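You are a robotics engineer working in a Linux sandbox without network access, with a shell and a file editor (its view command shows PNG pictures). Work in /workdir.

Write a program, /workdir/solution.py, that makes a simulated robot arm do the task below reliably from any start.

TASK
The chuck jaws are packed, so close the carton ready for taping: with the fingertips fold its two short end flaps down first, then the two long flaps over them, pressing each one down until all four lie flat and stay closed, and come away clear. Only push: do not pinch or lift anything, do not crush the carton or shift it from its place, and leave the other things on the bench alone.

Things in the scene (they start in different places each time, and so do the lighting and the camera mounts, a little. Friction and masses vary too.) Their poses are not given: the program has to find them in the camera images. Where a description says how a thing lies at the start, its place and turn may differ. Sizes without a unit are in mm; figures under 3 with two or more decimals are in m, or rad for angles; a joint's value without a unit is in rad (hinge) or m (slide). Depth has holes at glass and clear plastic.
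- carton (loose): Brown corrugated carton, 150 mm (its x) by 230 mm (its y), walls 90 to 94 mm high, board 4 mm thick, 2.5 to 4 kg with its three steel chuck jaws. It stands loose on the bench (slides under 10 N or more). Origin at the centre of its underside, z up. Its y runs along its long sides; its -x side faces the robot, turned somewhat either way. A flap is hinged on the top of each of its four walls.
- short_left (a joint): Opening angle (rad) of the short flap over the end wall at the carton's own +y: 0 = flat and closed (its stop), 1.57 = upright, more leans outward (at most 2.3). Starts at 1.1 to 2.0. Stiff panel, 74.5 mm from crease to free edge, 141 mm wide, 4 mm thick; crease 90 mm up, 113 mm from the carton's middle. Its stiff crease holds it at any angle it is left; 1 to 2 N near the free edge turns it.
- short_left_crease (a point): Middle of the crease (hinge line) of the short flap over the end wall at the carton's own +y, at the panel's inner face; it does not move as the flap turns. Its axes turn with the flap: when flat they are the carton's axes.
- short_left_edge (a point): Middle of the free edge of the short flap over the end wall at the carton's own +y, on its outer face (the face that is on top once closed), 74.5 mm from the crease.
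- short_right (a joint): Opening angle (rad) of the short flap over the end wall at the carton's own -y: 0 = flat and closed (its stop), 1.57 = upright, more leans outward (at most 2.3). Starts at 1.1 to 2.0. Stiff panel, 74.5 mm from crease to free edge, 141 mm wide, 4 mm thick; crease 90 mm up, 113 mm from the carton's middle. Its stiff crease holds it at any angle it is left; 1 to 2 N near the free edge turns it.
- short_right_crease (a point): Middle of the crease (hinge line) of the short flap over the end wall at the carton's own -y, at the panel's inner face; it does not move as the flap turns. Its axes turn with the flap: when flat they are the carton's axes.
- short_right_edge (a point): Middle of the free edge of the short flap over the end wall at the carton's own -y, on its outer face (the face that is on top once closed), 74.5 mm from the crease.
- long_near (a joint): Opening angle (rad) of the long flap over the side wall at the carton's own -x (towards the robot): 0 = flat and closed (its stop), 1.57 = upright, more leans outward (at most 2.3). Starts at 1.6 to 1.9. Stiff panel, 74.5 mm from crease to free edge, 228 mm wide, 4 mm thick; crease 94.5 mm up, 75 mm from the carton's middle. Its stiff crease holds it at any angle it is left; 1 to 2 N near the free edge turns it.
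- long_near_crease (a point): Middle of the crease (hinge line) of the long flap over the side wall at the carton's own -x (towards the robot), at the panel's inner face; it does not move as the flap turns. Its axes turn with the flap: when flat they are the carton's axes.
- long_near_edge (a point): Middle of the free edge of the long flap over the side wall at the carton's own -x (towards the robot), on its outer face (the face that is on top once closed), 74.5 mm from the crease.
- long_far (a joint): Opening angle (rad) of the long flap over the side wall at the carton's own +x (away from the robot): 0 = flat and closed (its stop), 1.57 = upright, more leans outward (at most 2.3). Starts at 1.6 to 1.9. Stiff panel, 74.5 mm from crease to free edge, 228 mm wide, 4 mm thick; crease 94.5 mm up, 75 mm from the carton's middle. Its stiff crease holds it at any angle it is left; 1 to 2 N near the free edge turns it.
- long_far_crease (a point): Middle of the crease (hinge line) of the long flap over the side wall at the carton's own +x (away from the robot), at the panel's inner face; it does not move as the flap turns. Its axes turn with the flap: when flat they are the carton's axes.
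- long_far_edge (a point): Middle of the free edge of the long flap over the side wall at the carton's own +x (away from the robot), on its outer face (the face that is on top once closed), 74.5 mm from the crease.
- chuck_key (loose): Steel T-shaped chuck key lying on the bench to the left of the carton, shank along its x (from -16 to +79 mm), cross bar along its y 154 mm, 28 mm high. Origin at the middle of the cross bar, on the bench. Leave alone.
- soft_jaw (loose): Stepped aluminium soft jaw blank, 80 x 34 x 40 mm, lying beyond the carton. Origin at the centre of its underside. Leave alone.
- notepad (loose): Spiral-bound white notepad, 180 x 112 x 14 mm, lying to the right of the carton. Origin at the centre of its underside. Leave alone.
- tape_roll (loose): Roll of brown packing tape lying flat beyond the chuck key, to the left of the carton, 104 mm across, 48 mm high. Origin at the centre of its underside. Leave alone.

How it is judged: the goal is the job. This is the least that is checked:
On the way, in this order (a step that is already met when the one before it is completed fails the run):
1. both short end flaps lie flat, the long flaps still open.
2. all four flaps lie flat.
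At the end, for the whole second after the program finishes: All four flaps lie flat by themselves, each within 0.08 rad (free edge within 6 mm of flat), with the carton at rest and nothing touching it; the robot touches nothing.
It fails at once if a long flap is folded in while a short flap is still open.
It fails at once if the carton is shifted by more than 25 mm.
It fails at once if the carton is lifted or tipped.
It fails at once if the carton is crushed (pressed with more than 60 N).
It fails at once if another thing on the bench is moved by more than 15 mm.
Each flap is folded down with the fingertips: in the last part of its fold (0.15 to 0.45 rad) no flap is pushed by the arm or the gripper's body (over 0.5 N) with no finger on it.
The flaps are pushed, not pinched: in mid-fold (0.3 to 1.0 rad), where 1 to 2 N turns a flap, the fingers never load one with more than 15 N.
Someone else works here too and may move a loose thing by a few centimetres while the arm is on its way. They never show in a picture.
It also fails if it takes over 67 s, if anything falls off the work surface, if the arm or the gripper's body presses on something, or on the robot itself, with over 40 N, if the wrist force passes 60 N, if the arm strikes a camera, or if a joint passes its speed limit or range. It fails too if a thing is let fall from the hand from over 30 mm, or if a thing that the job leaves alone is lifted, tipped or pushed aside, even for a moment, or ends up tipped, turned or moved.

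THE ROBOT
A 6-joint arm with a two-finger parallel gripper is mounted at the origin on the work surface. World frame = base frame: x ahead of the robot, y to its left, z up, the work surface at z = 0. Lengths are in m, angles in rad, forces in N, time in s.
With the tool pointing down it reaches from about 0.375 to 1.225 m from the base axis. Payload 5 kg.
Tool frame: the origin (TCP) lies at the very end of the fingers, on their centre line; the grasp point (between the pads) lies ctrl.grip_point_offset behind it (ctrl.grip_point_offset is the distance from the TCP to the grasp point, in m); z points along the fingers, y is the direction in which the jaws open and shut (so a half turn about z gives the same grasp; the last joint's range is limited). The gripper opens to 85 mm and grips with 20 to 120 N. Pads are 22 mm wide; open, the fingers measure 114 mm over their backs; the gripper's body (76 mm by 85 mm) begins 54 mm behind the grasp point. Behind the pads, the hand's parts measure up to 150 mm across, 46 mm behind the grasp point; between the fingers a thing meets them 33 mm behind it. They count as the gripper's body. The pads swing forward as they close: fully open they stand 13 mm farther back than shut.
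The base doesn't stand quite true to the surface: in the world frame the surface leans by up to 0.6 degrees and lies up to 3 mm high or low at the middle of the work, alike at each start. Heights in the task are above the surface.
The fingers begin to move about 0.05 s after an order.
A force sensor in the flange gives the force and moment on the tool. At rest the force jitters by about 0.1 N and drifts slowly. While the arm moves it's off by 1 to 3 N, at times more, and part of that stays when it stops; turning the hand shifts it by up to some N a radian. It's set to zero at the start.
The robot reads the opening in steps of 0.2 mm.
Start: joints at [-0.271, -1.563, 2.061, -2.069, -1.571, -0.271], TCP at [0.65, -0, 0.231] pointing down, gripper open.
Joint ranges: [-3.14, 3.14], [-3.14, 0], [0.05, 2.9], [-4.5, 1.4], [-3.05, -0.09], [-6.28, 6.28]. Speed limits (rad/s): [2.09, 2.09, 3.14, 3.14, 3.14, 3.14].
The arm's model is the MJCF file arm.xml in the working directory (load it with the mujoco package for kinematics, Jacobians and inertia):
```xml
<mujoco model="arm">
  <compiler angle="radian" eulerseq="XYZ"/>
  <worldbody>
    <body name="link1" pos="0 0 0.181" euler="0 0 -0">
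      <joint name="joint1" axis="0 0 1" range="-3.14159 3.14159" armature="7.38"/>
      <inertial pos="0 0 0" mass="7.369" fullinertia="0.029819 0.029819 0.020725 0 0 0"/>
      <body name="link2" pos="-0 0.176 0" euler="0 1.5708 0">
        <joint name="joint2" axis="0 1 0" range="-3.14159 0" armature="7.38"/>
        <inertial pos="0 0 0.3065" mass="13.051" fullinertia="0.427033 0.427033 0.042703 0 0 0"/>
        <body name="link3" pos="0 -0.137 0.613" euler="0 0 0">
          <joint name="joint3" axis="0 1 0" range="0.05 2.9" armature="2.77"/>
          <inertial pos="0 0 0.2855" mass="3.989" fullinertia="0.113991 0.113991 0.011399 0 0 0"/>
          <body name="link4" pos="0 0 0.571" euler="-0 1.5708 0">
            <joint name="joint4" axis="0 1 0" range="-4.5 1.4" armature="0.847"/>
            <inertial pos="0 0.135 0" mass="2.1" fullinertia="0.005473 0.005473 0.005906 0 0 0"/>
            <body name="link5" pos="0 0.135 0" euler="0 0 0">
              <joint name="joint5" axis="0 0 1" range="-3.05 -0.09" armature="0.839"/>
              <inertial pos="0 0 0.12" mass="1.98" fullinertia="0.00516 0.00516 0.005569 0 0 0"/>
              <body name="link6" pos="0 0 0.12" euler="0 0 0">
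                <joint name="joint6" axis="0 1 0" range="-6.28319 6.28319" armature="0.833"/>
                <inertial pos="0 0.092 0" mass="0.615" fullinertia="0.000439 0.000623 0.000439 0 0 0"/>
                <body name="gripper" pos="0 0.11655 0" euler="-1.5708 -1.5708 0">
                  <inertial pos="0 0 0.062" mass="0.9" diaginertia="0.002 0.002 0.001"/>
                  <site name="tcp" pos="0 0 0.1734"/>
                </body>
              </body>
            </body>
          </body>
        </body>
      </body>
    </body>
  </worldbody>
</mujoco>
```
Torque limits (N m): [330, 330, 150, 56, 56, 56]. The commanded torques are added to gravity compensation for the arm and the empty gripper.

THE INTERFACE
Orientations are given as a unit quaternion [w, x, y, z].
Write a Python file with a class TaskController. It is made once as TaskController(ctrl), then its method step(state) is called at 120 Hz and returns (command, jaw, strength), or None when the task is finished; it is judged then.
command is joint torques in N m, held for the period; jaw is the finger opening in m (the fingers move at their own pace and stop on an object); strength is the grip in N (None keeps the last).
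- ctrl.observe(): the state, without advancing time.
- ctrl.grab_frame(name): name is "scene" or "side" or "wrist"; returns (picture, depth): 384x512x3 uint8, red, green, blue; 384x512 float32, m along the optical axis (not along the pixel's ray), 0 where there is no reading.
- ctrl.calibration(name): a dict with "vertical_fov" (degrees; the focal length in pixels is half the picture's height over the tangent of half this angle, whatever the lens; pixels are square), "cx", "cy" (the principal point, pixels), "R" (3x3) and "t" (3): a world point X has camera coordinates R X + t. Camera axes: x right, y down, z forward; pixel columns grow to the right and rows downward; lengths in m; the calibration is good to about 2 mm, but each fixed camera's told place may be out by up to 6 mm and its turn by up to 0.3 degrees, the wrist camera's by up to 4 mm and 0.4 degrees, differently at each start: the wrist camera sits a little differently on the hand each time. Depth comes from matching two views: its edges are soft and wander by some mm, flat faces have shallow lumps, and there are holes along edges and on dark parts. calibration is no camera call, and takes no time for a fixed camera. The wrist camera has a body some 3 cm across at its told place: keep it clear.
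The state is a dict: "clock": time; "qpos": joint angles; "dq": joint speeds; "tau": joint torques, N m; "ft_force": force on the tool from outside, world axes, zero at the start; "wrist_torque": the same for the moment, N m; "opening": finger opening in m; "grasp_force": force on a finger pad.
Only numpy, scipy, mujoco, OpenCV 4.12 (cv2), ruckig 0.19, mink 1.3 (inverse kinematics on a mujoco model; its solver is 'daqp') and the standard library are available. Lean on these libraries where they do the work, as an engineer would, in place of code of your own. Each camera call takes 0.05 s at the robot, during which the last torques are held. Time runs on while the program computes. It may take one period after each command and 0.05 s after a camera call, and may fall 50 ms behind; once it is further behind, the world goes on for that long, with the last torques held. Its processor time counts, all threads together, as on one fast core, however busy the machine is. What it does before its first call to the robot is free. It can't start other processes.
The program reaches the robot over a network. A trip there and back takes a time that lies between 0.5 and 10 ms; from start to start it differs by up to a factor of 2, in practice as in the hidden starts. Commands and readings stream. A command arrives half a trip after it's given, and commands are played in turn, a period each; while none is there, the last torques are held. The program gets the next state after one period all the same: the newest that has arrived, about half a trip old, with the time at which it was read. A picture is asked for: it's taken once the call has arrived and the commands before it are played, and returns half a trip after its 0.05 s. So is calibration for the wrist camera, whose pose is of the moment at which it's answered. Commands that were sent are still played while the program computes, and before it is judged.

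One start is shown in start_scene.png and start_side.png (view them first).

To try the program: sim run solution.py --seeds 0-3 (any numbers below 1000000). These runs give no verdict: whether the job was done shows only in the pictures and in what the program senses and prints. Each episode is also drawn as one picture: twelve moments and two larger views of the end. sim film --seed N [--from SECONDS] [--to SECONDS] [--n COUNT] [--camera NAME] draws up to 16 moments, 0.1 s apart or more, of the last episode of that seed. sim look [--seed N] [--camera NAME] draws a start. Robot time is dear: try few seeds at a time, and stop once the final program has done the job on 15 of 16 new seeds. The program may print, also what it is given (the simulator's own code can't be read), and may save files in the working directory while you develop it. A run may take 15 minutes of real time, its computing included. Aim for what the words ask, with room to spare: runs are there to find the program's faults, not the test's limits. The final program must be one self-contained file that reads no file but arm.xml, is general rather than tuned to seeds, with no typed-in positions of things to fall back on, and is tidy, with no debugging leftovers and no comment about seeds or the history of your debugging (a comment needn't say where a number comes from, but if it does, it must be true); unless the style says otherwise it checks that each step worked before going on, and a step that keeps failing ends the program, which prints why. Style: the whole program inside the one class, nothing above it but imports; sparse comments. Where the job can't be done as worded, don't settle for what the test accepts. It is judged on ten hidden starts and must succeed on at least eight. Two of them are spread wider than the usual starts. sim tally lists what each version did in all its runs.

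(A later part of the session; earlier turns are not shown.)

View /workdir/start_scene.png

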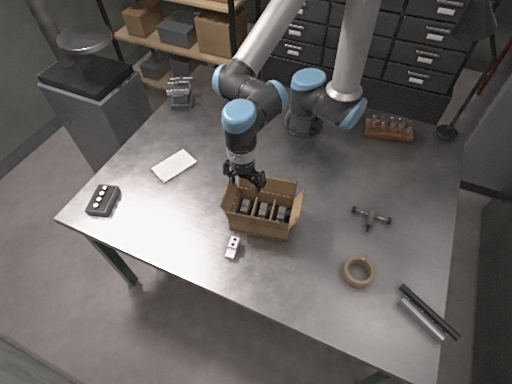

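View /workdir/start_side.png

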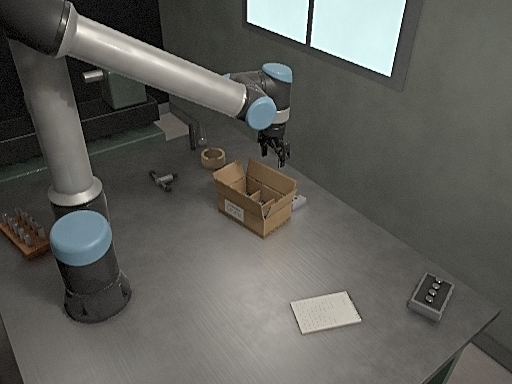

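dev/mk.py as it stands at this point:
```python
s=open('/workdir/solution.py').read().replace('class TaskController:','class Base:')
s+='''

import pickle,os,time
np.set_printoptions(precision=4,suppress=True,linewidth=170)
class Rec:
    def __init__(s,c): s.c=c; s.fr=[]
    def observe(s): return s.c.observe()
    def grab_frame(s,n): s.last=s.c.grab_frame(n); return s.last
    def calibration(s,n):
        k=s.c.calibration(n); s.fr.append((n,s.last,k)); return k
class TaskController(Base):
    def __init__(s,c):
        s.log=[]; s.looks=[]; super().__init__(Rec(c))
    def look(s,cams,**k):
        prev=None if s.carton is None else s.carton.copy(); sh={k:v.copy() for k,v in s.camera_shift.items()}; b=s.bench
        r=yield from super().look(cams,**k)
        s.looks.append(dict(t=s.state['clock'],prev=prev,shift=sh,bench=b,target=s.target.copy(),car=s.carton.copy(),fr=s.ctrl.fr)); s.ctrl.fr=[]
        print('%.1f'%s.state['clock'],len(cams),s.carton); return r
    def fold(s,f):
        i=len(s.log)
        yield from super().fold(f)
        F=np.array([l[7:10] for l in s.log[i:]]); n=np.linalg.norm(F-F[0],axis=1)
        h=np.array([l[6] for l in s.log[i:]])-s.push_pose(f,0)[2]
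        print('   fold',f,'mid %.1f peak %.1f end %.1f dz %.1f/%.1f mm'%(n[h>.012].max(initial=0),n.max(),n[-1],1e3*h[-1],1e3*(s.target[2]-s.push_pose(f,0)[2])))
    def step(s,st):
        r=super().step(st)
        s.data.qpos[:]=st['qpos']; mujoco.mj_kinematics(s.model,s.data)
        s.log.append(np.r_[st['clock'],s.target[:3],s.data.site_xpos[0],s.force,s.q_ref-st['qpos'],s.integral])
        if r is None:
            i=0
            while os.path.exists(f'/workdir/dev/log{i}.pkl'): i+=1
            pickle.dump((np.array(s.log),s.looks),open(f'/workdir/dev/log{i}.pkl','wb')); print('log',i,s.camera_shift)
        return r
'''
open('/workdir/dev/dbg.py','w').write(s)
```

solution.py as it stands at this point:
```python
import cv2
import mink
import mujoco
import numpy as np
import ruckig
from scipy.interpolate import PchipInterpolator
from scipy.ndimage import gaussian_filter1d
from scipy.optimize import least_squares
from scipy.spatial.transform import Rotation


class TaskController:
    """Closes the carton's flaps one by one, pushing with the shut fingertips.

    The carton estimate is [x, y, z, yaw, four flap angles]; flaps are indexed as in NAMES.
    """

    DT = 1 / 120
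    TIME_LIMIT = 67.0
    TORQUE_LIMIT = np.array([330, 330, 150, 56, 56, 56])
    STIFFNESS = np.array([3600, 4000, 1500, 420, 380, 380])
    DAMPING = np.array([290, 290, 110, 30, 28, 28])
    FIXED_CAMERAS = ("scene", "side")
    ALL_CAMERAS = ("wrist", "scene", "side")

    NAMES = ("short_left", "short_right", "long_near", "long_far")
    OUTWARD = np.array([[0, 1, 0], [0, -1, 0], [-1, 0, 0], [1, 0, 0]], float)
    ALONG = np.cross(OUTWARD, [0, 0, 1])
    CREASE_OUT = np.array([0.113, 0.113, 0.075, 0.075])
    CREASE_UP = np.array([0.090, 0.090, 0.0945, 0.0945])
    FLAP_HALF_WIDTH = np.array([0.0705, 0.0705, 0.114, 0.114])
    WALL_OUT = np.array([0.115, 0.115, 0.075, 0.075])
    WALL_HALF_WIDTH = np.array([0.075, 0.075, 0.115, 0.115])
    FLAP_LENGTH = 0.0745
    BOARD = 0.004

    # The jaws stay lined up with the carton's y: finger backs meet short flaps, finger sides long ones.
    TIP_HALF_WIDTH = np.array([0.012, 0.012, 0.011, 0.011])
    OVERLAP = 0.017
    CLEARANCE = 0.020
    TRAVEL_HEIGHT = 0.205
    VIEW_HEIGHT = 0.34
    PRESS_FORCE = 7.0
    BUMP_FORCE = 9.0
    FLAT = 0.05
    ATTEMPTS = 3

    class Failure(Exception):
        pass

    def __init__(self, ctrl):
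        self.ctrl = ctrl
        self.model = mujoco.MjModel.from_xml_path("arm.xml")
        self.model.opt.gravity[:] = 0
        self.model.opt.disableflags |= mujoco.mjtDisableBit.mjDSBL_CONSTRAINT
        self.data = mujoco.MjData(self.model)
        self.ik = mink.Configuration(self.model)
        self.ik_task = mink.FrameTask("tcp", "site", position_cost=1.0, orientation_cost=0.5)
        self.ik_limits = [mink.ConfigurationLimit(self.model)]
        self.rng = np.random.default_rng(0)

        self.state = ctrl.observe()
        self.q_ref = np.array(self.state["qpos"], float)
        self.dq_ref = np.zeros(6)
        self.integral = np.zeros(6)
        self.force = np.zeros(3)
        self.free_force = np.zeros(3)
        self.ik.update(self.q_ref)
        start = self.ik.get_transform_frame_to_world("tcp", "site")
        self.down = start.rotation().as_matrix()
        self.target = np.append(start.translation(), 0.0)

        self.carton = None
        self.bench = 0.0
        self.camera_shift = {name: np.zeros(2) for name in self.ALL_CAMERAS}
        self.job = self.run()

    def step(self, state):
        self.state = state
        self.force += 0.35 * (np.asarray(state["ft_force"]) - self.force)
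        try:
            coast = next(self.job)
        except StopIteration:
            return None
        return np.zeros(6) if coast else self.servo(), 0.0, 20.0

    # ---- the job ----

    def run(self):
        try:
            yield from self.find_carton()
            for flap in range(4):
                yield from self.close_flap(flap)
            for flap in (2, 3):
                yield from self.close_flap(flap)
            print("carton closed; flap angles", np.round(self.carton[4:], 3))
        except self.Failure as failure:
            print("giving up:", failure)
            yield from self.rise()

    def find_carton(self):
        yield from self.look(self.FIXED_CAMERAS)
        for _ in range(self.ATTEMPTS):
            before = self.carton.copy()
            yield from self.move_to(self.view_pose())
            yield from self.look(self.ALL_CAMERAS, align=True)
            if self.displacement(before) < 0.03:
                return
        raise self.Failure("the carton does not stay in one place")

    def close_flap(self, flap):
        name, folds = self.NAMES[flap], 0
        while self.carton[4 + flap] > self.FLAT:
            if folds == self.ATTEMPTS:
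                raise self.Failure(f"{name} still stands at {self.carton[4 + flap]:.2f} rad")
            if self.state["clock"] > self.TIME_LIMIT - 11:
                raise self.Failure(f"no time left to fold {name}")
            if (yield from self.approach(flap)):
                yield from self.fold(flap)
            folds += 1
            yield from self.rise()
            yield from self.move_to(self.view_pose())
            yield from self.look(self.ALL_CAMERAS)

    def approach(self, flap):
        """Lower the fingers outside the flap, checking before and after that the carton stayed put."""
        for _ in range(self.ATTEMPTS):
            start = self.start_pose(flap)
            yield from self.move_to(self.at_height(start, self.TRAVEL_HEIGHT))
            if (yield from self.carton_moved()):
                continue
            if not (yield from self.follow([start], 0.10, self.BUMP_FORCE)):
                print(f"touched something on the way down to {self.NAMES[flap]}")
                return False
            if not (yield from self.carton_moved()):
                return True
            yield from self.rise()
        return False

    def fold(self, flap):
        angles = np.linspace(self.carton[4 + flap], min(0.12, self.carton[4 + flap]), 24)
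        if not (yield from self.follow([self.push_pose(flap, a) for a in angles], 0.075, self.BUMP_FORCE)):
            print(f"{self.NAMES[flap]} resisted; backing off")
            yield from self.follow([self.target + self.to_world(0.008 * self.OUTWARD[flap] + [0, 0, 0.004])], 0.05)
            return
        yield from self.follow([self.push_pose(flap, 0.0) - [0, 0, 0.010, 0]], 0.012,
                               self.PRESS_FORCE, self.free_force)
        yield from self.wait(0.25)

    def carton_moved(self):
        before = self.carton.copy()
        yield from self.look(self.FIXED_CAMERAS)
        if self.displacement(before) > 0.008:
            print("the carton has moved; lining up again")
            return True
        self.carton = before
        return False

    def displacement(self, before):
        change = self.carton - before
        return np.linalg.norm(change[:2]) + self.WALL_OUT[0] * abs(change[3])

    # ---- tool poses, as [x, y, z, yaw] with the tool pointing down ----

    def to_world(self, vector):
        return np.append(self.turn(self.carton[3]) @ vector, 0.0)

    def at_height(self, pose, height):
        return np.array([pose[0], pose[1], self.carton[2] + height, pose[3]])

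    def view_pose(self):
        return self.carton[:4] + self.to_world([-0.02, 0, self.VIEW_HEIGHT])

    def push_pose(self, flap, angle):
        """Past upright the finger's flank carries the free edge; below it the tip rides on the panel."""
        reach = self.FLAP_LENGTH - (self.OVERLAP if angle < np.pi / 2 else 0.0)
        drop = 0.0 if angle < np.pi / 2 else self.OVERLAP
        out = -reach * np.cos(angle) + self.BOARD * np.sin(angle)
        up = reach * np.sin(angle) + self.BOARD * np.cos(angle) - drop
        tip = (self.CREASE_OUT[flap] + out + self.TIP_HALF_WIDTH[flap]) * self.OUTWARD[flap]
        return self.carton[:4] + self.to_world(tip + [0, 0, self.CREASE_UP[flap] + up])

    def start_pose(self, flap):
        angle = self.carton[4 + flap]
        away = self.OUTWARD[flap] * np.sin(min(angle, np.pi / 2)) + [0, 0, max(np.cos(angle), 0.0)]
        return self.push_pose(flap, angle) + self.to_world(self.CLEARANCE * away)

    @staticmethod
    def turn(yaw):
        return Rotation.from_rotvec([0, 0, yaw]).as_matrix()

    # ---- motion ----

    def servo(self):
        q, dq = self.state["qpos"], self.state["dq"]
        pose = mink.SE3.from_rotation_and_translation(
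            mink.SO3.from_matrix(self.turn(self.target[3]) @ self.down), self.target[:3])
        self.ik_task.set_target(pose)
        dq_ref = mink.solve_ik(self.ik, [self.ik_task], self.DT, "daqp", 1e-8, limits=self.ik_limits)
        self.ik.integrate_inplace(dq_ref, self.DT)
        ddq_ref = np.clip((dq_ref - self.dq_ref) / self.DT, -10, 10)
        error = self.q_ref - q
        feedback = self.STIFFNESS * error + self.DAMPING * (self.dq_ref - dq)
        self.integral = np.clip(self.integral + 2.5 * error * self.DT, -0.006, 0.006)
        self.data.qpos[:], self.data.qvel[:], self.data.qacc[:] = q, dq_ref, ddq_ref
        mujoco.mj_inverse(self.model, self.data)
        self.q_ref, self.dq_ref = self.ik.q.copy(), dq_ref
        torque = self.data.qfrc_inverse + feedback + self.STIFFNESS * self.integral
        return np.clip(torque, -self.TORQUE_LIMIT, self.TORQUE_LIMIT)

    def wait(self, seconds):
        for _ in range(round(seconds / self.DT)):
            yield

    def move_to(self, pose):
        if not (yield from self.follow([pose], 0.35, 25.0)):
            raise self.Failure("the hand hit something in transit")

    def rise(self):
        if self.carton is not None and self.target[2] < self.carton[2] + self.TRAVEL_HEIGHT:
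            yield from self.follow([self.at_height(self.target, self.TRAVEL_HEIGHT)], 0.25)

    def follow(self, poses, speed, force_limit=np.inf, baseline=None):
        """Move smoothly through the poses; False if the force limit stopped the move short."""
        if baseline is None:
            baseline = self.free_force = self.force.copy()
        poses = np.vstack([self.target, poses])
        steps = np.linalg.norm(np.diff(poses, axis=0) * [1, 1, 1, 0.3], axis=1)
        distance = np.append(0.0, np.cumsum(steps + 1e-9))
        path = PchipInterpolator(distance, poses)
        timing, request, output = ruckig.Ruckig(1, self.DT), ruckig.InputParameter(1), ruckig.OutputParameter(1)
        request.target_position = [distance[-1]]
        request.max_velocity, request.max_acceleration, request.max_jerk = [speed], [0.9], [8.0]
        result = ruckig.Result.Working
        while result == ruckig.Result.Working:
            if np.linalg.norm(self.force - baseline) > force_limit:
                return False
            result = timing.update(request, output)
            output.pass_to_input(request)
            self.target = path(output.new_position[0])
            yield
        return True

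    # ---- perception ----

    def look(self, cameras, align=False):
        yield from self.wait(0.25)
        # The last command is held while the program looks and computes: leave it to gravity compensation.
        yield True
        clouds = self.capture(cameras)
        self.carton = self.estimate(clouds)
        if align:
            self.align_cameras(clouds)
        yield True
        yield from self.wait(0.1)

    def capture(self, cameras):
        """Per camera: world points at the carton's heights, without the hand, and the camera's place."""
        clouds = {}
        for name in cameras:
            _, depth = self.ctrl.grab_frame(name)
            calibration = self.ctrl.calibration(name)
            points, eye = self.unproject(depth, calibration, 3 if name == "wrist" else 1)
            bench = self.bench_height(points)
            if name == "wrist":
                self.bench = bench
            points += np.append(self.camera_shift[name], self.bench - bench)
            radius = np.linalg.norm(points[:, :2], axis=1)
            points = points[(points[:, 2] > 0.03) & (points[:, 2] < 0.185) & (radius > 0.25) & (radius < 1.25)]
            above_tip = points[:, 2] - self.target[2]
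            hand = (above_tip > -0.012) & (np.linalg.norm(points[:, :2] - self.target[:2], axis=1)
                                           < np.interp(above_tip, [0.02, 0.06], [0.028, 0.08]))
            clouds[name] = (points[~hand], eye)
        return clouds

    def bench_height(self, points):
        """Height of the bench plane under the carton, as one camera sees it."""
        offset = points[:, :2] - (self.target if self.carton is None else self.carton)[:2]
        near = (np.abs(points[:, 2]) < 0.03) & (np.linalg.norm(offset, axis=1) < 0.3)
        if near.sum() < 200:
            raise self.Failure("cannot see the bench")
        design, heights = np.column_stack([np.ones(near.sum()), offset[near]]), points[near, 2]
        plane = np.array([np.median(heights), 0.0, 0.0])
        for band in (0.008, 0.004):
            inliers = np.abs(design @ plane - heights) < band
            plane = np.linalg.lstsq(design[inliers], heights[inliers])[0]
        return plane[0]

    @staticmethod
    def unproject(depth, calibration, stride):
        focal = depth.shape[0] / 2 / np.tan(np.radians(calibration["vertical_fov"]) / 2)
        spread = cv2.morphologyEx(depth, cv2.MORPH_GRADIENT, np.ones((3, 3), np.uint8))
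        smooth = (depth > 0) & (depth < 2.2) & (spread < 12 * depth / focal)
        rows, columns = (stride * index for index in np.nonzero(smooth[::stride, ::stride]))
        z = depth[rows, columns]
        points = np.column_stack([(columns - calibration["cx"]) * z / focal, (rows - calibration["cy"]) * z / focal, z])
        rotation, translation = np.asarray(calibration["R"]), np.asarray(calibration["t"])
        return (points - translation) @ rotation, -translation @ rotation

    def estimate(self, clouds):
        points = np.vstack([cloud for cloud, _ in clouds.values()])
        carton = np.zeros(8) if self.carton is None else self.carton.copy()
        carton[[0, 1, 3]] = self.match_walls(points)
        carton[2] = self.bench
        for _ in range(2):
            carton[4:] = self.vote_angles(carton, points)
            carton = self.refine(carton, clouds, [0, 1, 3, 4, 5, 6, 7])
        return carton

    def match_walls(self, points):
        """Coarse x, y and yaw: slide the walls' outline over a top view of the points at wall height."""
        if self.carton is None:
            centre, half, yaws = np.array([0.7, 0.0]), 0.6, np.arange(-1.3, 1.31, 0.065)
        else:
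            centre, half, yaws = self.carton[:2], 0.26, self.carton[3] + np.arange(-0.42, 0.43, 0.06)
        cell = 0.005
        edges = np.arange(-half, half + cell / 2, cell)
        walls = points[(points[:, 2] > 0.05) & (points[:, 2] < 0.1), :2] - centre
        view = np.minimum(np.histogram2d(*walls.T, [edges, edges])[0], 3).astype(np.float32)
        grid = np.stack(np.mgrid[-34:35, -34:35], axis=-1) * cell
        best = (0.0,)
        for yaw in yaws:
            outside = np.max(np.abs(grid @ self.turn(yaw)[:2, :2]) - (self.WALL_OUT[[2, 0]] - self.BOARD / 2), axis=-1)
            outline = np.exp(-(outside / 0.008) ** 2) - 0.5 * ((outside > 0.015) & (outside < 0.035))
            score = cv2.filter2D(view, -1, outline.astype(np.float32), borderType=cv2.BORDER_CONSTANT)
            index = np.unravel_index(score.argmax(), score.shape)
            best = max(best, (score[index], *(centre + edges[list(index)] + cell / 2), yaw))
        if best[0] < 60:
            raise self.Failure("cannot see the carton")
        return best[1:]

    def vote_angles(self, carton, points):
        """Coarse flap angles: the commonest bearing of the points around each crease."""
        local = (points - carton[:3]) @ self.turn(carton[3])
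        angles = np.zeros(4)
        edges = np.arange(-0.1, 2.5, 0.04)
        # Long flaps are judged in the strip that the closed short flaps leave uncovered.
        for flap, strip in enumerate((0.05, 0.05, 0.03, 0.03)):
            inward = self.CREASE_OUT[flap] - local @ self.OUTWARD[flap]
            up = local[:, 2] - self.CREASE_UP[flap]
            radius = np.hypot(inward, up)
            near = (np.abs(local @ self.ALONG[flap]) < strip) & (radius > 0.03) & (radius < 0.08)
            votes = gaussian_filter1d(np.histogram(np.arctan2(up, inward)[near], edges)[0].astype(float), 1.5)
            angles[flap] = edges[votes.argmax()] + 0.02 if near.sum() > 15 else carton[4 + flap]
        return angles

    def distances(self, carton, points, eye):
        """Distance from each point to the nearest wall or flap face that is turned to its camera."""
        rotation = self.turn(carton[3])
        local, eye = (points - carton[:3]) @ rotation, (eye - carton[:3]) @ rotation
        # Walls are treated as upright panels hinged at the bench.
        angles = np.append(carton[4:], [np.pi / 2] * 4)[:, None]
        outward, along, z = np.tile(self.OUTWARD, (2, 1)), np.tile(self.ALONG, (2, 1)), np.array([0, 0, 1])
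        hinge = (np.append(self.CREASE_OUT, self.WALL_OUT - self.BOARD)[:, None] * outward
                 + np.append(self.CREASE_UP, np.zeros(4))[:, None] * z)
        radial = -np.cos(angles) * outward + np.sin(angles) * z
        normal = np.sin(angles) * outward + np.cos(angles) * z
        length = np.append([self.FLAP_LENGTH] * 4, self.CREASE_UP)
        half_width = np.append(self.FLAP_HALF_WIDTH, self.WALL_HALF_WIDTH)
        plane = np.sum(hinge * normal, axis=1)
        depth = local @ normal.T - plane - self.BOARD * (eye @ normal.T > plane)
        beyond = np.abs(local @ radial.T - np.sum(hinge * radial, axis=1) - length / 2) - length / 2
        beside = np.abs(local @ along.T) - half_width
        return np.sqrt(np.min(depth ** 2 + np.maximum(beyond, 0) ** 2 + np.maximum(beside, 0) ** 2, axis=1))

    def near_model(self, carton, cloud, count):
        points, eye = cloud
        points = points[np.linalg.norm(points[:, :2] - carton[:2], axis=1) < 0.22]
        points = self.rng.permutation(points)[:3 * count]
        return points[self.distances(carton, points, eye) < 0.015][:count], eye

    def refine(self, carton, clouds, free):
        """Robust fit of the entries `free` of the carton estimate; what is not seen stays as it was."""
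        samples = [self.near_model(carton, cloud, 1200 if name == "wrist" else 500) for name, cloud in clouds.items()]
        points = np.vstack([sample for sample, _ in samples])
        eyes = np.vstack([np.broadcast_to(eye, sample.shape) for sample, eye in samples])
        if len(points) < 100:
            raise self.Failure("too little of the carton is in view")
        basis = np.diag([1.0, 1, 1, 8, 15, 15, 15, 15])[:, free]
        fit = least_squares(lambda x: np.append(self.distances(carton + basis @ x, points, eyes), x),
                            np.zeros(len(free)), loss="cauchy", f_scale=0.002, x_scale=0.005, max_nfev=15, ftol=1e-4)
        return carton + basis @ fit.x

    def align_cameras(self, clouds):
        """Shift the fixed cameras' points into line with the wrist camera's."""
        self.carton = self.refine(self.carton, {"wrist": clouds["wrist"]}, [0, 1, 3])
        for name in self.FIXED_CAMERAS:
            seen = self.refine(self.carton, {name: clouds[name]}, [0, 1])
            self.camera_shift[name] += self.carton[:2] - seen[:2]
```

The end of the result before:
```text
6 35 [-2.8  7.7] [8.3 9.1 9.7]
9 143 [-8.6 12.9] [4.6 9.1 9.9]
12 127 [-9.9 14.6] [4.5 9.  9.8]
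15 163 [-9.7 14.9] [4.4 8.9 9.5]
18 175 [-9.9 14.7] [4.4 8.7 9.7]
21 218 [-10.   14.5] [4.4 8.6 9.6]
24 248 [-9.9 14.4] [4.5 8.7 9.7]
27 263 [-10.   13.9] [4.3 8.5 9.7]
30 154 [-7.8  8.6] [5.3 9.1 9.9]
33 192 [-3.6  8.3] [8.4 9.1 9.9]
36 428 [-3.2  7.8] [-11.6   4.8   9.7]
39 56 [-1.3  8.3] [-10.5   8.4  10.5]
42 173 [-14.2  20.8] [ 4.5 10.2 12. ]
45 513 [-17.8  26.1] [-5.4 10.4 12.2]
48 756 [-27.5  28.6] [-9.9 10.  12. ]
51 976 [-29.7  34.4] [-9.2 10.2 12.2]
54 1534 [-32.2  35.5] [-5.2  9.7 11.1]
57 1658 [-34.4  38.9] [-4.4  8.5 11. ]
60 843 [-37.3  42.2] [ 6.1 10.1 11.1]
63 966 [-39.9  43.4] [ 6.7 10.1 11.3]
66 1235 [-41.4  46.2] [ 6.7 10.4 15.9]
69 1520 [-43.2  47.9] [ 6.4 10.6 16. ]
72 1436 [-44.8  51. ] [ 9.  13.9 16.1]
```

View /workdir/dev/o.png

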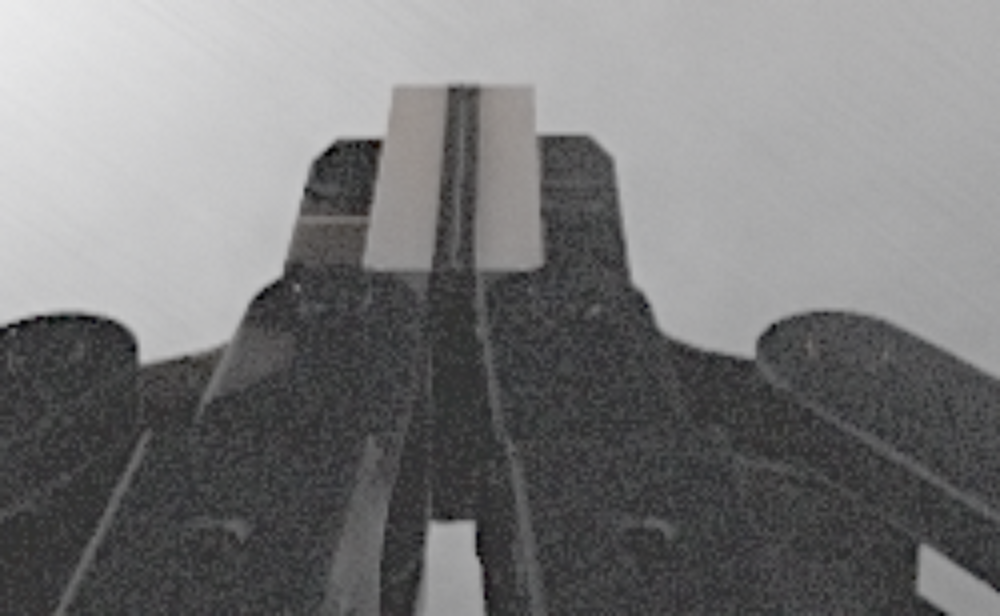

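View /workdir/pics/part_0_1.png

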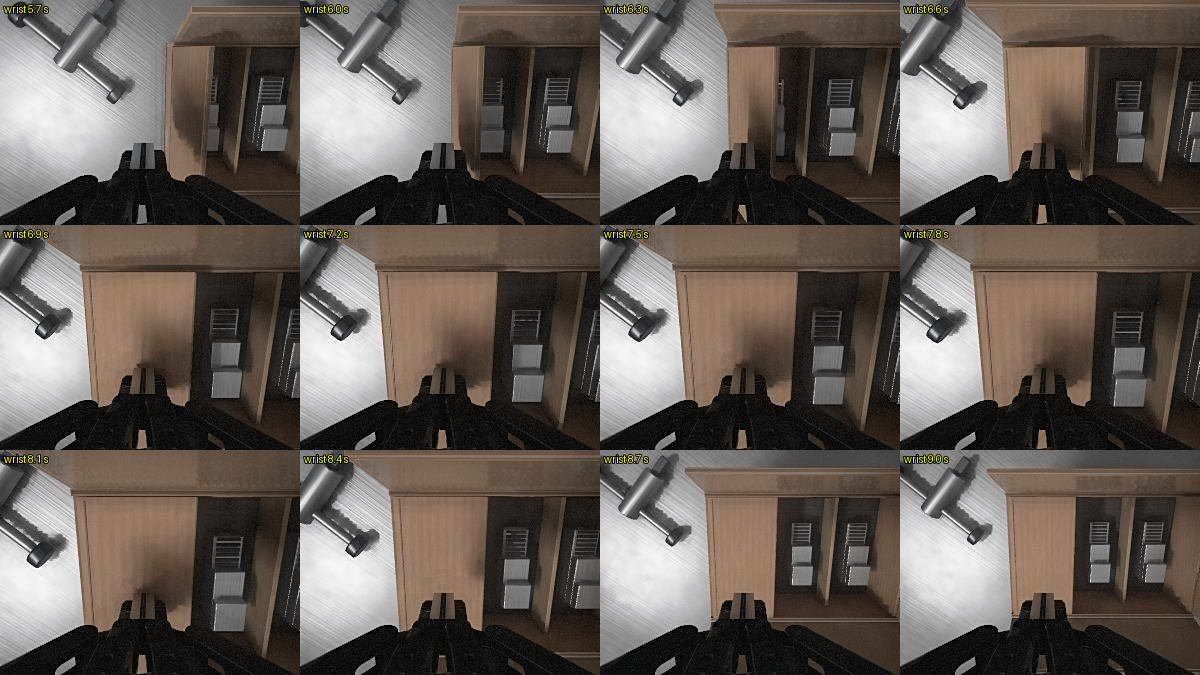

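```bash
cd /workdir; python - <<'E'
exec(open('dev/ed.py').read())
rep("[0.012, 0.012, 0.011, 0.011]","[0.014, 0.014, 0.011, 0.011]")
rep("OVERLAP = 0.017","OVERLAP = 0.018")
rep('''            for flap in range(4):
                yield from self.close_flap(flap)
            for flap in (2, 3):
                yield from self.close_flap(flap)
''','''            yield from self.close_flaps([0, 1])
            # From here on the long flaps hide the short ones.
            self.watched = [2, 3]
            yield from self.close_flaps([2, 3])
''')
between("    def close_flap(","    def approach",'''    def close_flaps(self, flaps):
        """Fold and inspect until one picture from above shows all of `flaps` flat."""
        tries = dict.fromkeys(flaps, 0)
        while still_open := [flap for flap in flaps if self.carton[4 + flap] > self.FLAT]:
            flap = still_open[0]
            if tries[flap] == self.ATTEMPTS:
                raise self.Failure(f"{self.NAMES[flap]} still stands at {self.carton[4 + flap]:.2f} rad")
            if self.state["clock"] > self.TIME_LIMIT - 9:
                raise self.Failure(f"no time left to fold {self.NAMES[flap]}")
            tries[flap] += 1
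            if (yield from self.approach(flap)):
                yield from self.fold(flap)
            yield from self.rise()
            yield from self.move_to(self.view_pose())
            yield from self.look(self.ALL_CAMERAS)

''')
rep("        self.bench = 0.0\n","        self.watched = [0, 1, 2, 3]\n        self.bench = 0.0\n")
rep('''            carton[4:] = self.vote_angles(carton, points)
            carton = self.refine(carton, clouds, [0, 1, 3, 4, 5, 6, 7])
''','''            for flap in self.watched:
                carton[4 + flap] = self.vote_angle(carton, points, flap)
            carton = self.refine(carton, clouds, [0, 1, 3] + [4 + flap for flap in self.watched])
''')
between("    def vote_angles","    def distances",'''    def vote_angle(self, carton, points, flap):
        """Coarse flap angle: the commonest bearing of the points around the middle of its crease."""
        local = (points - carton[:3]) @ self.turn(carton[3])
        inward = self.CREASE_OUT[flap] - local @ self.OUTWARD[flap]
        up = local[:, 2] - self.CREASE_UP[flap]
        radius = np.hypot(inward, up)
        bearing = np.arctan2(up, inward)
        edges = np.arange(-0.1, 2.5, 0.04)
        near = ((np.abs(local @ self.ALONG[flap]) < self.VOTE_STRIP[flap]) & (radius > 0.03) & (radius < 0.08)
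                & (bearing > edges[0]) & (bearing < edges[-1]))
        if near.sum() < 15:
            return carton[4 + flap]
        votes = gaussian_filter1d(np.histogram(bearing[near], edges)[0].astype(float), 1.5)
        return edges[votes.argmax()] + 0.02

''')
rep("    BOARD = 0.004\n","    BOARD = 0.004\n    # Half-width of the strip of each flap that no other flap reaches into while it is watched.\n    VOTE_STRIP = np.array([0.05, 0.05, 0.03, 0.03])\n")
rep("min(0.12, self.carton","min(0.15, self.carton")
save()
E
python dev/mk.py; sim run dev/dbg.py --seeds 2-5
```

```text
seed 2: ran (35.29 s, 0.84 s of it while the program computed)
  peaks (forces smoothed over 0.04 s; joint_speed as a share of its limit): {'wrist_N': 9.1, 'joint_speed': 0.3}
  printed:
    0.6 2 [ 0.5644 -0.0214  0.     -0.0336  1.696   1.7426  1.4744  1.5787]
    2.2 3 [ 0.5651 -0.027  -0.0026 -0.038   1.6248  1.7432  1.6437  1.6269]
    3.8 2 [ 0.5651 -0.0264 -0.0026 -0.0471  1.6702  1.7503  1.6505  1.5962]
    5.2 2 [ 0.5653 -0.0272 -0.0026 -0.0421  1.679   1.7443  1.671   1.6063]
       fold 0 mid 2.6 peak 11.1 end 6.3 dz -0.4/-0.7 mm
    10.2 3 [ 0.5651 -0.0264 -0.0026 -0.0407 -0.0096  1.7501  1.6427  1.6206]
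    11.9 2 [ 0.5648 -0.0263 -0.0026 -0.0411  0.0038  1.7534  1.6456  1.5976]
    13.3 2 [ 0.5646 -0.0281 -0.0026 -0.0442  0.022   1.7276  1.6193  1.6091]
       fold 1 mid 3.0 peak 11.3 end 5.5 dz -0.1/-0.3 mm
    18.4 3 [ 0.5652 -0.0269 -0.0026 -0.0364 -0.0098 -0.0015  1.6518  1.6207]
    19.9 2 [ 0.5656 -0.026  -0.0026 -0.0348 -0.0098 -0.0015  1.6667  1.597 ]
    21.2 2 [ 0.5656 -0.027  -0.0026 -0.0378 -0.0098 -0.0015  1.665   1.6019]
       fold 2 mid 3.2 peak 11.9 end 6.7 dz -0.1/-0.4 mm
    26.2 3 [ 0.5652 -0.027  -0.0026 -0.0375 -0.0098 -0.0015  0.0023  1.6224]
    27.7 2 [ 0.5655 -0.0271 -0.0026 -0.0369 -0.0098 -0.0015  0.0123  1.6143]
    29.0 2 [ 0.5647 -0.0265 -0.0026 -0.0287 -0.0098 -0.0015 -0.0014  1.6154]
       fold 3 mid 2.1 peak 10.9 end 1.5 dz -0.2/-0.4 mm
    34.0 3 [ 0.5669 -0.0276 -0.0026 -0.0516 -0.0098 -0.0015  0.0037 -0.0017]
    carton closed; flap angles [-0.01  -0.002  0.004 -0.002]
    log 3 {'wrist': array([0., 0.]), 'scene': array([ 0.0024, -0.0044]), 'side': array([-0.0078, -0.0058])}
seed 3: ran (36.09 s, 1.0 s of it while the program computed)
  peaks (forces smoothed over 0.04 s; joint_speed as a share of its limit): {'wrist_N': 9.22, 'joint_speed': 0.29}
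  printed:
    0.6 2 [ 0.615  -0.0945  0.     -0.2808  1.141   1.4695  1.7077  1.639 ]
    2.3 3 [ 0.6122 -0.0936  0.001  -0.2922  1.1561  1.485   1.7431  1.6451]
    3.9 2 [ 0.6114 -0.0934  0.001  -0.2789  1.193   1.4858  1.759   1.6634]
    5.2 2 [ 0.6122 -0.0929  0.001  -0.2938  1.1632  1.5063  1.7158  1.6583]
       fold 0 mid 3.1 peak 9.6 end 4.7 dz -4.0/-4.3 mm
    10.2 3 [ 0.6118 -0.0937  0.001  -0.2903 -0.0123  1.4865  1.7337  1.6455]
    11.8 2 [ 0.6114 -0.0939  0.001  -0.2836 -0.0533  1.4819  1.7399  1.6672]
    13.1 2 [ 0.612  -0.0937  0.001  -0.279  -0.0404  1.5198  1.7327  1.632 ]
       fold 1 mid 3.2 peak 10.5 end 5.1 dz -3.6/-3.9 mm
    18.3 3 [ 0.6125 -0.0938  0.001  -0.2903 -0.0115 -0.006   1.7442  1.6342]
    19.9 2 [ 0.6117 -0.0941  0.001  -0.2806 -0.0115 -0.006   1.7148  1.6626]
    21.2 2 [ 0.6115 -0.0942  0.001  -0.2805 -0.0115 -0.006   1.7178  1.6511]
       fold 2 mid 3.0 peak 10.9 end 5.8 dz -3.8/-4.0 mm
    26.6 3 [ 0.612  -0.0941  0.001  -0.2852 -0.0115 -0.006  -0.003   1.6437]
    28.2 2 [ 0.6115 -0.0948  0.001  -0.2868 -0.0115 -0.006  -0.0054  1.6559]
    29.5 2 [ 0.6127 -0.0936  0.001  -0.276  -0.0115 -0.006  -0.0146  1.6276]
       fold 3 mid 3.0 peak 11.8 end 1.9 dz -3.9/-4.1 mm
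    34.8 3 [ 0.6118 -0.0944  0.001  -0.2869 -0.0115 -0.006  -0.0042 -0.0122]
    carton closed; flap angles [-0.011 -0.006 -0.004 -0.012]
    log 5 {'wrist': array([0., 0.]), 'scene': array([-0.0003,  0.0037]), 'side': array([-0.0043, -0.001 ])}
seed 4: ran (35.03 s, 0.87 s of it while the program computed)
  peaks (forces smoothed over 0.04 s; joint_speed as a share of its limit): {'wrist_N': 10.21, 'joint_speed': 0.3}
  printed:
    0.6 2 [ 0.5403 -0.0667  0.     -0.4752  1.6679  1.4303  1.8305  1.6006]
    2.4 3 [ 0.5425 -0.0648 -0.0038 -0.4782  1.6712  1.45    1.8177  1.6536]
    4.1 2 [ 0.5431 -0.0652 -0.0038 -0.4766  1.6726  1.4301  1.8994  1.6583]
    5.4 2 [ 0.5427 -0.0662 -0.0038 -0.4776  1.6734  1.411   1.8968  1.6248]
       fold 0 mid 2.7 peak 9.8 end 4.3 dz 0.9/0.7 mm
    10.4 3 [ 0.543  -0.0647 -0.0039 -0.4793 -0.0103  1.4332  1.8286  1.6514]
    12.0 2 [ 0.5422 -0.0654 -0.0039 -0.4828  0.0138  1.4115  1.831   1.6256]
    13.3 2 [ 0.5436 -0.0652 -0.0039 -0.4868 -0.0005  1.448   1.8779  1.6367]
       fold 1 mid 3.0 peak 10.6 end 6.6 dz 1.4/1.2 mm
    18.0 3 [ 0.543  -0.065  -0.0039 -0.478  -0.0093 -0.0047  1.8331  1.6526]
    19.5 2 [ 0.543  -0.0648 -0.0039 -0.4811 -0.0093 -0.0047  1.8742  1.6798]
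    20.9 2 [ 0.5435 -0.0648 -0.0039 -0.4983 -0.0093 -0.0047  1.8638  1.639 ]
       fold 2 mid 2.9 peak 13.3 end 7.6 dz 1.3/0.7 mm
    25.9 3 [ 0.5419 -0.0658 -0.0039 -0.474  -0.0093 -0.0047 -0.0032  1.6597]
    27.5 2 [ 0.5425 -0.0657 -0.0039 -0.4795 -0.0093 -0.0047  0.001   1.6462]
    28.8 2 [ 0.5414 -0.0644 -0.0039 -0.4739 -0.0093 -0.0047 -0.0023  1.6774]
       fold 3 mid 2.9 peak 11.7 end 1.8 dz 1.2/1.1 mm
    33.7 3 [ 0.5424 -0.0643 -0.0039 -0.4627 -0.0093 -0.0047 -0.0044 -0.0097]
    carton closed; flap angles [-0.009 -0.005 -0.004 -0.01 ]
    log 4 {'wrist': array([0., 0.]), 'scene': array([0.0035, 0.0014]), 'side': array([0.006, 0.   ])}
seed 5: ran (33.5 s, 0.86 s of it while the program computed)
  peaks (forces smoothed over 0.04 s; joint_speed as a share of its limit): {'wrist_N': 9.35, 'joint_speed': 0.28}
  printed:
    0.6 2 [ 0.6262 -0.0491  0.     -0.3815  1.1129  1.4201 -0.0114  1.6034]
    2.3 3 [ 0.6276 -0.0488 -0.0059 -0.3949  1.1397  1.4399  1.7092  1.6225]
    3.9 2 [ 0.6276 -0.049  -0.0059 -0.3876  1.1536  1.4217  1.7132  1.5851]
    5.2 2 [ 0.6276 -0.0493 -0.0059 -0.3898  1.1735  1.4308  1.6955  1.6023]
       fold 0 mid 3.3 peak 9.3 end 4.5 dz 2.7/2.4 mm
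    9.5 3 [ 0.6276 -0.0487 -0.0059 -0.3933 -0.0028  1.4536  1.7121  1.6255]
    11.2 2 [ 0.6281 -0.0497 -0.0059 -0.3844 -0.0068  1.4364  1.6966  1.5751]
    12.5 2 [ 0.6278 -0.0493 -0.0059 -0.3914 -0.0101  1.4388  1.706   1.5991]
       fold 1 mid 3.3 peak 10.1 end 5.3 dz 3.1/2.9 mm
    17.1 3 [ 0.6276 -0.0487 -0.0059 -0.3924 -0.0067  0.011   1.7095  1.6185]
    18.6 2 [ 0.6284 -0.0494 -0.0059 -0.3887 -0.0067  0.011   1.7103  1.5894]
    19.8 2 [ 0.6276 -0.0492 -0.0059 -0.3844 -0.0067  0.011   1.7107  1.6188]
       fold 2 mid 3.4 peak 11.6 end 6.7 dz 2.9/2.1 mm
    24.6 3 [ 0.6282 -0.0488 -0.0059 -0.3819 -0.0067  0.011   0.0087  1.6122]
    26.2 2 [ 0.6283 -0.0491 -0.0059 -0.3841 -0.0067  0.011   0.0121  1.5868]
    27.5 2 [ 0.6294 -0.0487 -0.0059 -0.3659 -0.0067  0.011   0.0105  1.568 ]
       fold 3 mid 3.1 peak 10.8 end 1.6 dz 3.0/3.0 mm
    32.2 3 [ 0.6279 -0.0493 -0.0059 -0.3856 -0.0067  0.011   0.0067  0.0016]
    carton closed; flap angles [-0.007  0.011  0.007  0.002]
    log 2 {'wrist': array([0., 0.]), 'scene': array([0.0021, 0.0029]), 'side': array([ 0.0035, -0.0035])}
seed 2 drawn, picture: /workdir/pics/film_9_2.png
seed 3 drawn, picture: /workdir/pics/film_9_3.png
seed 4 drawn, picture: /workdir/pics/film_9_4.png
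seed 5 drawn, picture: /workdir/pics/film_9_5.png
4 run
```

```bash
cd /workdir; python - <<'E'
exec(open('dev/ed.py').read())
between("    def approach","    def displacement",'''    def approach(self, flap):
        """Lower the fingers outside the flap; False if they meet something or the carton has moved."""
        start = self.start_pose(flap)
        yield from self.move_to(self.at_height(start, self.TRAVEL_HEIGHT))
        if (yield from self.carton_moved()):
            return False
        if not (yield from self.follow([start], self.DESCENT_SPEED, self.BUMP_FORCE)):
            print(f"touched something on the way down to {self.NAMES[flap]}")
            return False
        return not (yield from self.carton_moved())

    def fold(self, flap):
        """Sweep the flap round its crease until nearly flat, then press it slowly onto its stop."""
        unloaded = self.force.copy()
        angles = np.linspace(max(self.carton[4 + flap], self.PRESS_FROM), self.PRESS_FROM, 24)
        if not (yield from self.follow([self.push_pose(flap, a) for a in angles], self.FOLD_SPEED, self.BUMP_FORCE)):
            print(f"{self.NAMES[flap]} resisted; backing off")
            yield from self.follow([self.target + self.to_world(0.008 * self.OUTWARD[flap] + [0, 0, 0.004])], 0.05)
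            return
        below_stop = self.push_pose(flap, 0.0) - [0, 0, 0.010, 0]
        yield from self.follow([below_stop], self.PRESS_SPEED, self.PRESS_FORCE, unloaded)
        yield from self.wait(0.25)

    def carton_moved(self):
        seen = yield from self.look(self.FIXED_CAMERAS, [])
        moved = self.displacement(seen) > self.MOVED
        if moved:
            print("the carton has moved; looking again")
            self.carton = seen
        return moved

''')
between("    def displacement","    # ---- tool",'''    def displacement(self, other):
        change = self.carton - other
        return np.linalg.norm(change[:2]) + self.WALL_OUT[0] * abs(change[3])

''')
between("    def find_carton","    def close_flaps",'''    def find_carton(self):
        self.carton = yield from self.look(self.FIXED_CAMERAS, self.SHORT + self.LONG)
        for _ in range(self.ATTEMPTS):
            before = self.carton
            yield from self.inspect(self.SHORT + self.LONG, align=True)
            if self.displacement(before) < 1.5 * self.MOVED:
                return
        raise self.Failure("the carton does not stay in one place")

    def inspect(self, flaps, align=False):
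        """Measure the carton's pose and the angles of `flaps` from above."""
        yield from self.rise()
        yield from self.move_to(self.view_pose())
        self.carton = yield from self.look(self.ALL_CAMERAS, flaps, align)

''')
rep('''            yield from self.close_flaps([0, 1])
            # From here on the long flaps hide the short ones.
            self.watched = [2, 3]
            yield from self.close_flaps([2, 3])
''','''            yield from self.close_flaps(self.SHORT, visible=self.SHORT + self.LONG)
            yield from self.close_flaps(self.LONG, visible=self.LONG)
''')
rep("def close_flaps(self, flaps):","def close_flaps(self, flaps, visible):")
rep('''            yield from self.rise()
            yield from self.move_to(self.view_pose())
            yield from self.look(self.ALL_CAMERAS)
''','''            yield from self.inspect(visible)
''')
rep("        self.watched = [0, 1, 2, 3]\n","")
rep("        self.free_force = np.zeros(3)\n","")
rep("baseline = self.free_force = self.force.copy()","baseline = self.force.copy()")
rep('''"long_far")
''','''"long_far")
    SHORT, LONG = [0, 1], [2, 3]
''')
between("    TRAVEL_HEIGHT","    class Failure",'''    TRAVEL_HEIGHT = 0.195
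    VIEW_HEIGHT = 0.34
    DESCENT_SPEED = 0.035
    FOLD_SPEED = 0.07
    PRESS_SPEED = 0.012
    PRESS_FROM = 0.15
    PRESS_FORCE = 7.0
    BUMP_FORCE = 9.0
    FLAT = 0.05
    MOVED = 0.010
    ATTEMPTS = 4

''')
between("    def look(","    def capture",'''    def look(self, cameras, flaps, align=False):
        """A new carton estimate; only the angles of `flaps` are measured afresh."""
        yield from self.wait(0.25)
        # The last command is held while the program looks and computes: coast on gravity compensation.
        yield True
        clouds = self.capture(cameras)
        carton = self.estimate(clouds, flaps)
        if align:
            carton = self.align_cameras(carton, clouds)
        yield True
        yield from self.wait(0.1)
        return carton

''')
rep("def estimate(self, clouds):","def estimate(self, clouds, flaps):")
rep("for flap in self.watched:","for flap in flaps:")
rep("for flap in self.watched]","for flap in flaps]")
between("    def align_cameras",None,'''    def align_cameras(self, carton, clouds):
        """Shift the fixed cameras' points into line with the wrist camera's view of the carton."""
        carton = self.refine(carton, {"wrist": clouds["wrist"]}, [0, 1, 3])
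        for name in self.FIXED_CAMERAS:
            seen = self.refine(carton, {name: clouds[name]}, [0, 1])
            self.camera_shift[name] += carton[:2] - seen[:2]
        return carton
''')
rep('''        votes = gaussian_filter1d(np.histogram(bearing[near], edges)[0].astype(float), 1.5)
''','''        # A flat flap shows fully to every camera; a raised one may be seen edge-on, so its points count more.
        weights = np.clip(bearing[near], 0.2, 1.0)
        votes = gaussian_filter1d(np.histogram(bearing[near], edges, weights=weights)[0], 1.5)
''')
rep("np.array([0.7, 0.0]), 0.6,","self.target[:2], 0.6,")
rep("self.TIME_LIMIT - 9","self.TIME_LIMIT - 10")
rep("that no other flap reaches into while it is watched","that the neighbouring flaps leave clear")
save()
m=open('dev/mk.py').read()
m=m.replace("def look(s,cams,**k)","def look(s,cams,*a)").replace("super().look(cams,**k)","super().look(cams,*a)").replace("car=s.carton.copy()","car=r.copy(),flaps=a[0]").replace("len(cams),s.carton); return r","len(cams),r); return r")
open('dev/mk.py','w').write(m)
E
cat > dev/replay.py <<'E'
import pickle,sys,numpy as np
sys.path.insert(0,'.')
from solution import TaskController as T
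np.set_printoptions(precision=3,suppress=True,linewidth=160)
st=pickle.load(open('dev/cap0.pkl','rb'))['st']
class C:
    def observe(s): return st
    def grab_frame(s,n): return s.fr[n][0]
    def calibration(s,n): return s.fr[n][1]
rng=np.random.default_rng(1)
for i in sys.argv[1:]:
    L,K=pickle.load(open(f'dev/log{i}.pkl','rb')); c=C(); t=T(c); worst=0;wa=0
    for j,k in enumerate(K):
        c.fr={n:(f,cal) for n,f,cal in k['fr']}
        t.target=k['target'];t.bench=k['bench'];t.camera_shift=k['shift'];t.carton=None
        if k['prev'] is not None:
            t.carton=k['prev'].copy(); a=rng.uniform(0,7); t.carton[:4]+=[.05*np.cos(a),.05*np.sin(a),0,rng.uniform(-.25,.25)]
        fl=[0,1,2,3] if j==0 else [] if len(c.fr)==2 else [0,1,2,3] if j<8 else [2,3]
        r=t.estimate(t.capture(list(c.fr)),fl); t.carton=k['car']
        worst=max(worst,t.displacement(r))
        if j==0: print(r)
        elif fl: wa=max(wa,abs(r-k['car'])[4:].max())
    print(i,'pose %.1f mm angle %.3f'%(worst*1e3,wa))
E
python dev/replay.py 2 3 4 5
python dev/mk.py
cat dev/dbg.py > dev/fake.py; cat >> dev/fake.py <<'E'

Dbg=TaskController
class TaskController(Dbg):
    # the carton appears elsewhere until a chosen look, as if someone then moved it
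    def __init__(s,c):
        super().__init__(c); s.n=0
        i=0
        while True:
            try: os.close(os.open(f'/workdir/dev/lock{i}',os.O_CREAT|os.O_EXCL)); break
            except FileExistsError: i+=1
        s.case=[(2,[.03,.02,.15]),(3,[0,-.034,0])][i%2]; print('case',s.case)
    def look(s,cams,*a):
        r=yield from super().look(cams,*a)
        s.n+=1
        if s.n==2:
            s.off=np.r_[s.to_world([*s.case[1][:2],0])[:3],s.case[1][2],0,0,0,0]
        if 2<=s.n<=s.case[0]: r=r+s.off
        return r
    def find_carton(s):
        s.carton=yield from s.look(s.FIXED_CAMERAS,[0,1,2,3])
        yield from s.inspect([0,1,2,3],True)
    def follow(s,p,v,*a):
        i=len(s.log); r=yield from super().follow(p,v,*a)
        return r
E
sim run dev/fake.py --seeds 2,4 2>&1 | cut -c1-150
```

```text
[ 0.626 -0.049  0.    -0.381  1.113  1.42  -0.011  1.603]
2 pose 1.2 mm angle 0.006
[ 0.564 -0.021  0.    -0.034  1.696  1.743  1.475  1.578]
3 pose 1.0 mm angle 0.006
[ 0.54  -0.067  0.    -0.475  1.668  1.43   1.831  1.601]
4 pose 1.8 mm angle 0.006
[ 0.615 -0.094  0.    -0.281  1.141  1.47   1.708  1.639]
5 pose 1.1 mm angle 0.007
seed 2: ran (41.49 s, 0.62 s of it while the program computed)
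  peaks (forces smoothed over 0.04 s; joint_speed as a share of its limit): {'wrist_N': 9.27, 'joint_speed': 0.3}
  printed:
    case (2, [0.03, 0.02, 0.15])
    0.6 2 [ 0.5644 -0.0214  0.     -0.0336  1.696   1.7426  1.4745  1.5781]
    2.2 3 [ 0.565  -0.0269 -0.0026 -0.0383  1.6242  1.7436  1.6434  1.6271]
    3.9 2 [ 0.5654 -0.0264 -0.0026 -0.0355  1.6242  1.7436  1.6434  1.6271]
    the carton has moved; looking again
    5.7 3 [ 0.5653 -0.0271 -0.0026 -0.0392  1.6374  1.7396  1.6486  1.6182]
    7.2 2 [ 0.565  -0.0265 -0.0026 -0.0377  1.6374  1.7396  1.6486  1.6182]
    9.3 2 [ 0.5649 -0.0267 -0.0026 -0.039   1.6374  1.7396  1.6486  1.6182]
       fold 0 mid 2.8 peak 9.7 end 5.1 dz -0.4/-0.6 mm
    14.4 3 [ 0.5652 -0.027  -0.0026 -0.0405 -0.0121  1.7418  1.6505  1.6196]
    16.0 2 [ 0.5657 -0.0267 -0.0026 -0.0436 -0.0121  1.7418  1.6505  1.6196]
    18.1 2 [ 0.565  -0.0262 -0.0026 -0.0377 -0.0121  1.7418  1.6505  1.6196]
       fold 1 mid 2.5 peak 11.4 end 5.4 dz -0.1/-0.3 mm
    23.3 3 [ 0.5649 -0.028  -0.0026 -0.0364 -0.0102  0.      1.6425  1.625 ]
    24.8 2 [ 0.5647 -0.0269 -0.0026 -0.0298 -0.0102  0.      1.6425  1.625 ]
    26.7 2 [ 0.5652 -0.0278 -0.0026 -0.0399 -0.0102  0.      1.6425  1.625 ]
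       fold 2 mid 2.8 peak 11.2 end 6.3 dz -0.1/-0.4 mm
    31.7 3 [ 0.5645 -0.0259 -0.0026 -0.0364 -0.0102  0.     -0.0014  1.6227]
    33.3 2 [ 0.565  -0.0271 -0.0026 -0.0325 -0.0102  0.     -0.0014  1.6227]
    35.1 2 [ 0.5652 -0.0251 -0.0026 -0.0271 -0.0102  0.     -0.0014  1.6227]
       fold 3 mid 2.8 peak 12.0 end 2.8 dz -0.3/-0.4 mm
    40.2 3 [ 0.5658 -0.0274 -0.0026 -0.0355 -0.0102  0.      0.0011 -0.0021]
    carton closed; flap angles [-0.01   0.     0.001 -0.002]
    log 6 {'wrist': array([0., 0.]), 'scene': array([ 0.0024, -0.0043]), 'side': array([-0.0078, -0.0057])}
seed 4: ran (42.64 s, 0.63 s of it while the program computed)
  peaks (forces smoothed over 0.04 s; joint_speed as a share of its limit): {'wrist_N': 10.37, 'joint_speed': 0.29}
  printed:
    case (3, [0, -0.034, 0])
    0.6 2 [ 0.5403 -0.0667  0.     -0.4752  1.6679  1.4303  1.8305  1.6005]
    2.4 3 [ 0.5425 -0.0647 -0.0038 -0.4782  1.668   1.4426  1.8164  1.6546]
    4.0 2 [ 0.5416 -0.0637 -0.0038 -0.4694  1.668   1.4426  1.8164  1.6546]
    touched something on the way down to short_left
    7.2 3 [ 0.5432 -0.0644 -0.0038 -0.4784  1.6458  1.4395  1.8344  1.647 ]
    8.9 2 [ 0.5434 -0.0639 -0.0038 -0.4743  1.6458  1.4395  1.8344  1.647 ]
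    10.9 2 [ 0.5431 -0.0642 -0.0038 -0.4791  1.6458  1.4395  1.8344  1.647 ]
       fold 0 mid 3.2 peak 10.0 end 3.9 dz 0.9/0.7 mm
    15.9 3 [ 0.5431 -0.064  -0.0039 -0.4787 -0.0065  1.4271  1.8239  1.6542]
    17.5 2 [ 0.5425 -0.0638 -0.0039 -0.4798 -0.0065  1.4271  1.8239  1.6542]
    19.4 2 [ 0.5428 -0.064  -0.0039 -0.4813 -0.0065  1.4271  1.8239  1.6542]
       fold 1 mid 2.7 peak 10.3 end 5.4 dz 1.4/1.3 mm
    24.2 3 [ 0.5435 -0.0644 -0.0039 -0.4785 -0.0096 -0.0055  1.8358  1.6478]
    25.8 2 [ 0.5425 -0.0644 -0.0039 -0.4836 -0.0096 -0.0055  1.8358  1.6478]
    27.7 2 [ 0.5429 -0.0636 -0.0039 -0.4815 -0.0096 -0.0055  1.8358  1.6478]
       fold 2 mid 2.9 peak 12.1 end 6.4 dz 1.2/0.6 mm
    32.9 3 [ 0.542  -0.0633 -0.0039 -0.4746 -0.0096 -0.0055 -0.0031  1.6744]
    34.5 2 [ 0.5424 -0.0649 -0.0039 -0.4711 -0.0096 -0.0055 -0.0031  1.6744]
    36.4 2 [ 0.5431 -0.0645 -0.0039 -0.4727 -0.0096 -0.0055 -0.0031  1.6744]
       fold 3 mid 3.1 peak 11.9 end 1.8 dz 1.2/1.1 mm
    41.3 3 [ 0.5425 -0.0634 -0.0039 -0.4727 -0.0096 -0.0055  0.0015 -0.0078]
    carton closed; flap angles [-0.01  -0.006  0.002 -0.008]
    log 7 {'wrist': array([0., 0.]), 'scene': array([0.0039, 0.003 ]), 'side': array([0.006 , 0.0008])}
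seed 2 drawn, picture: /workdir/pics/film_11_2.png
seed 4 drawn, picture: /workdir/pics/film_11_4.png
2 run
```

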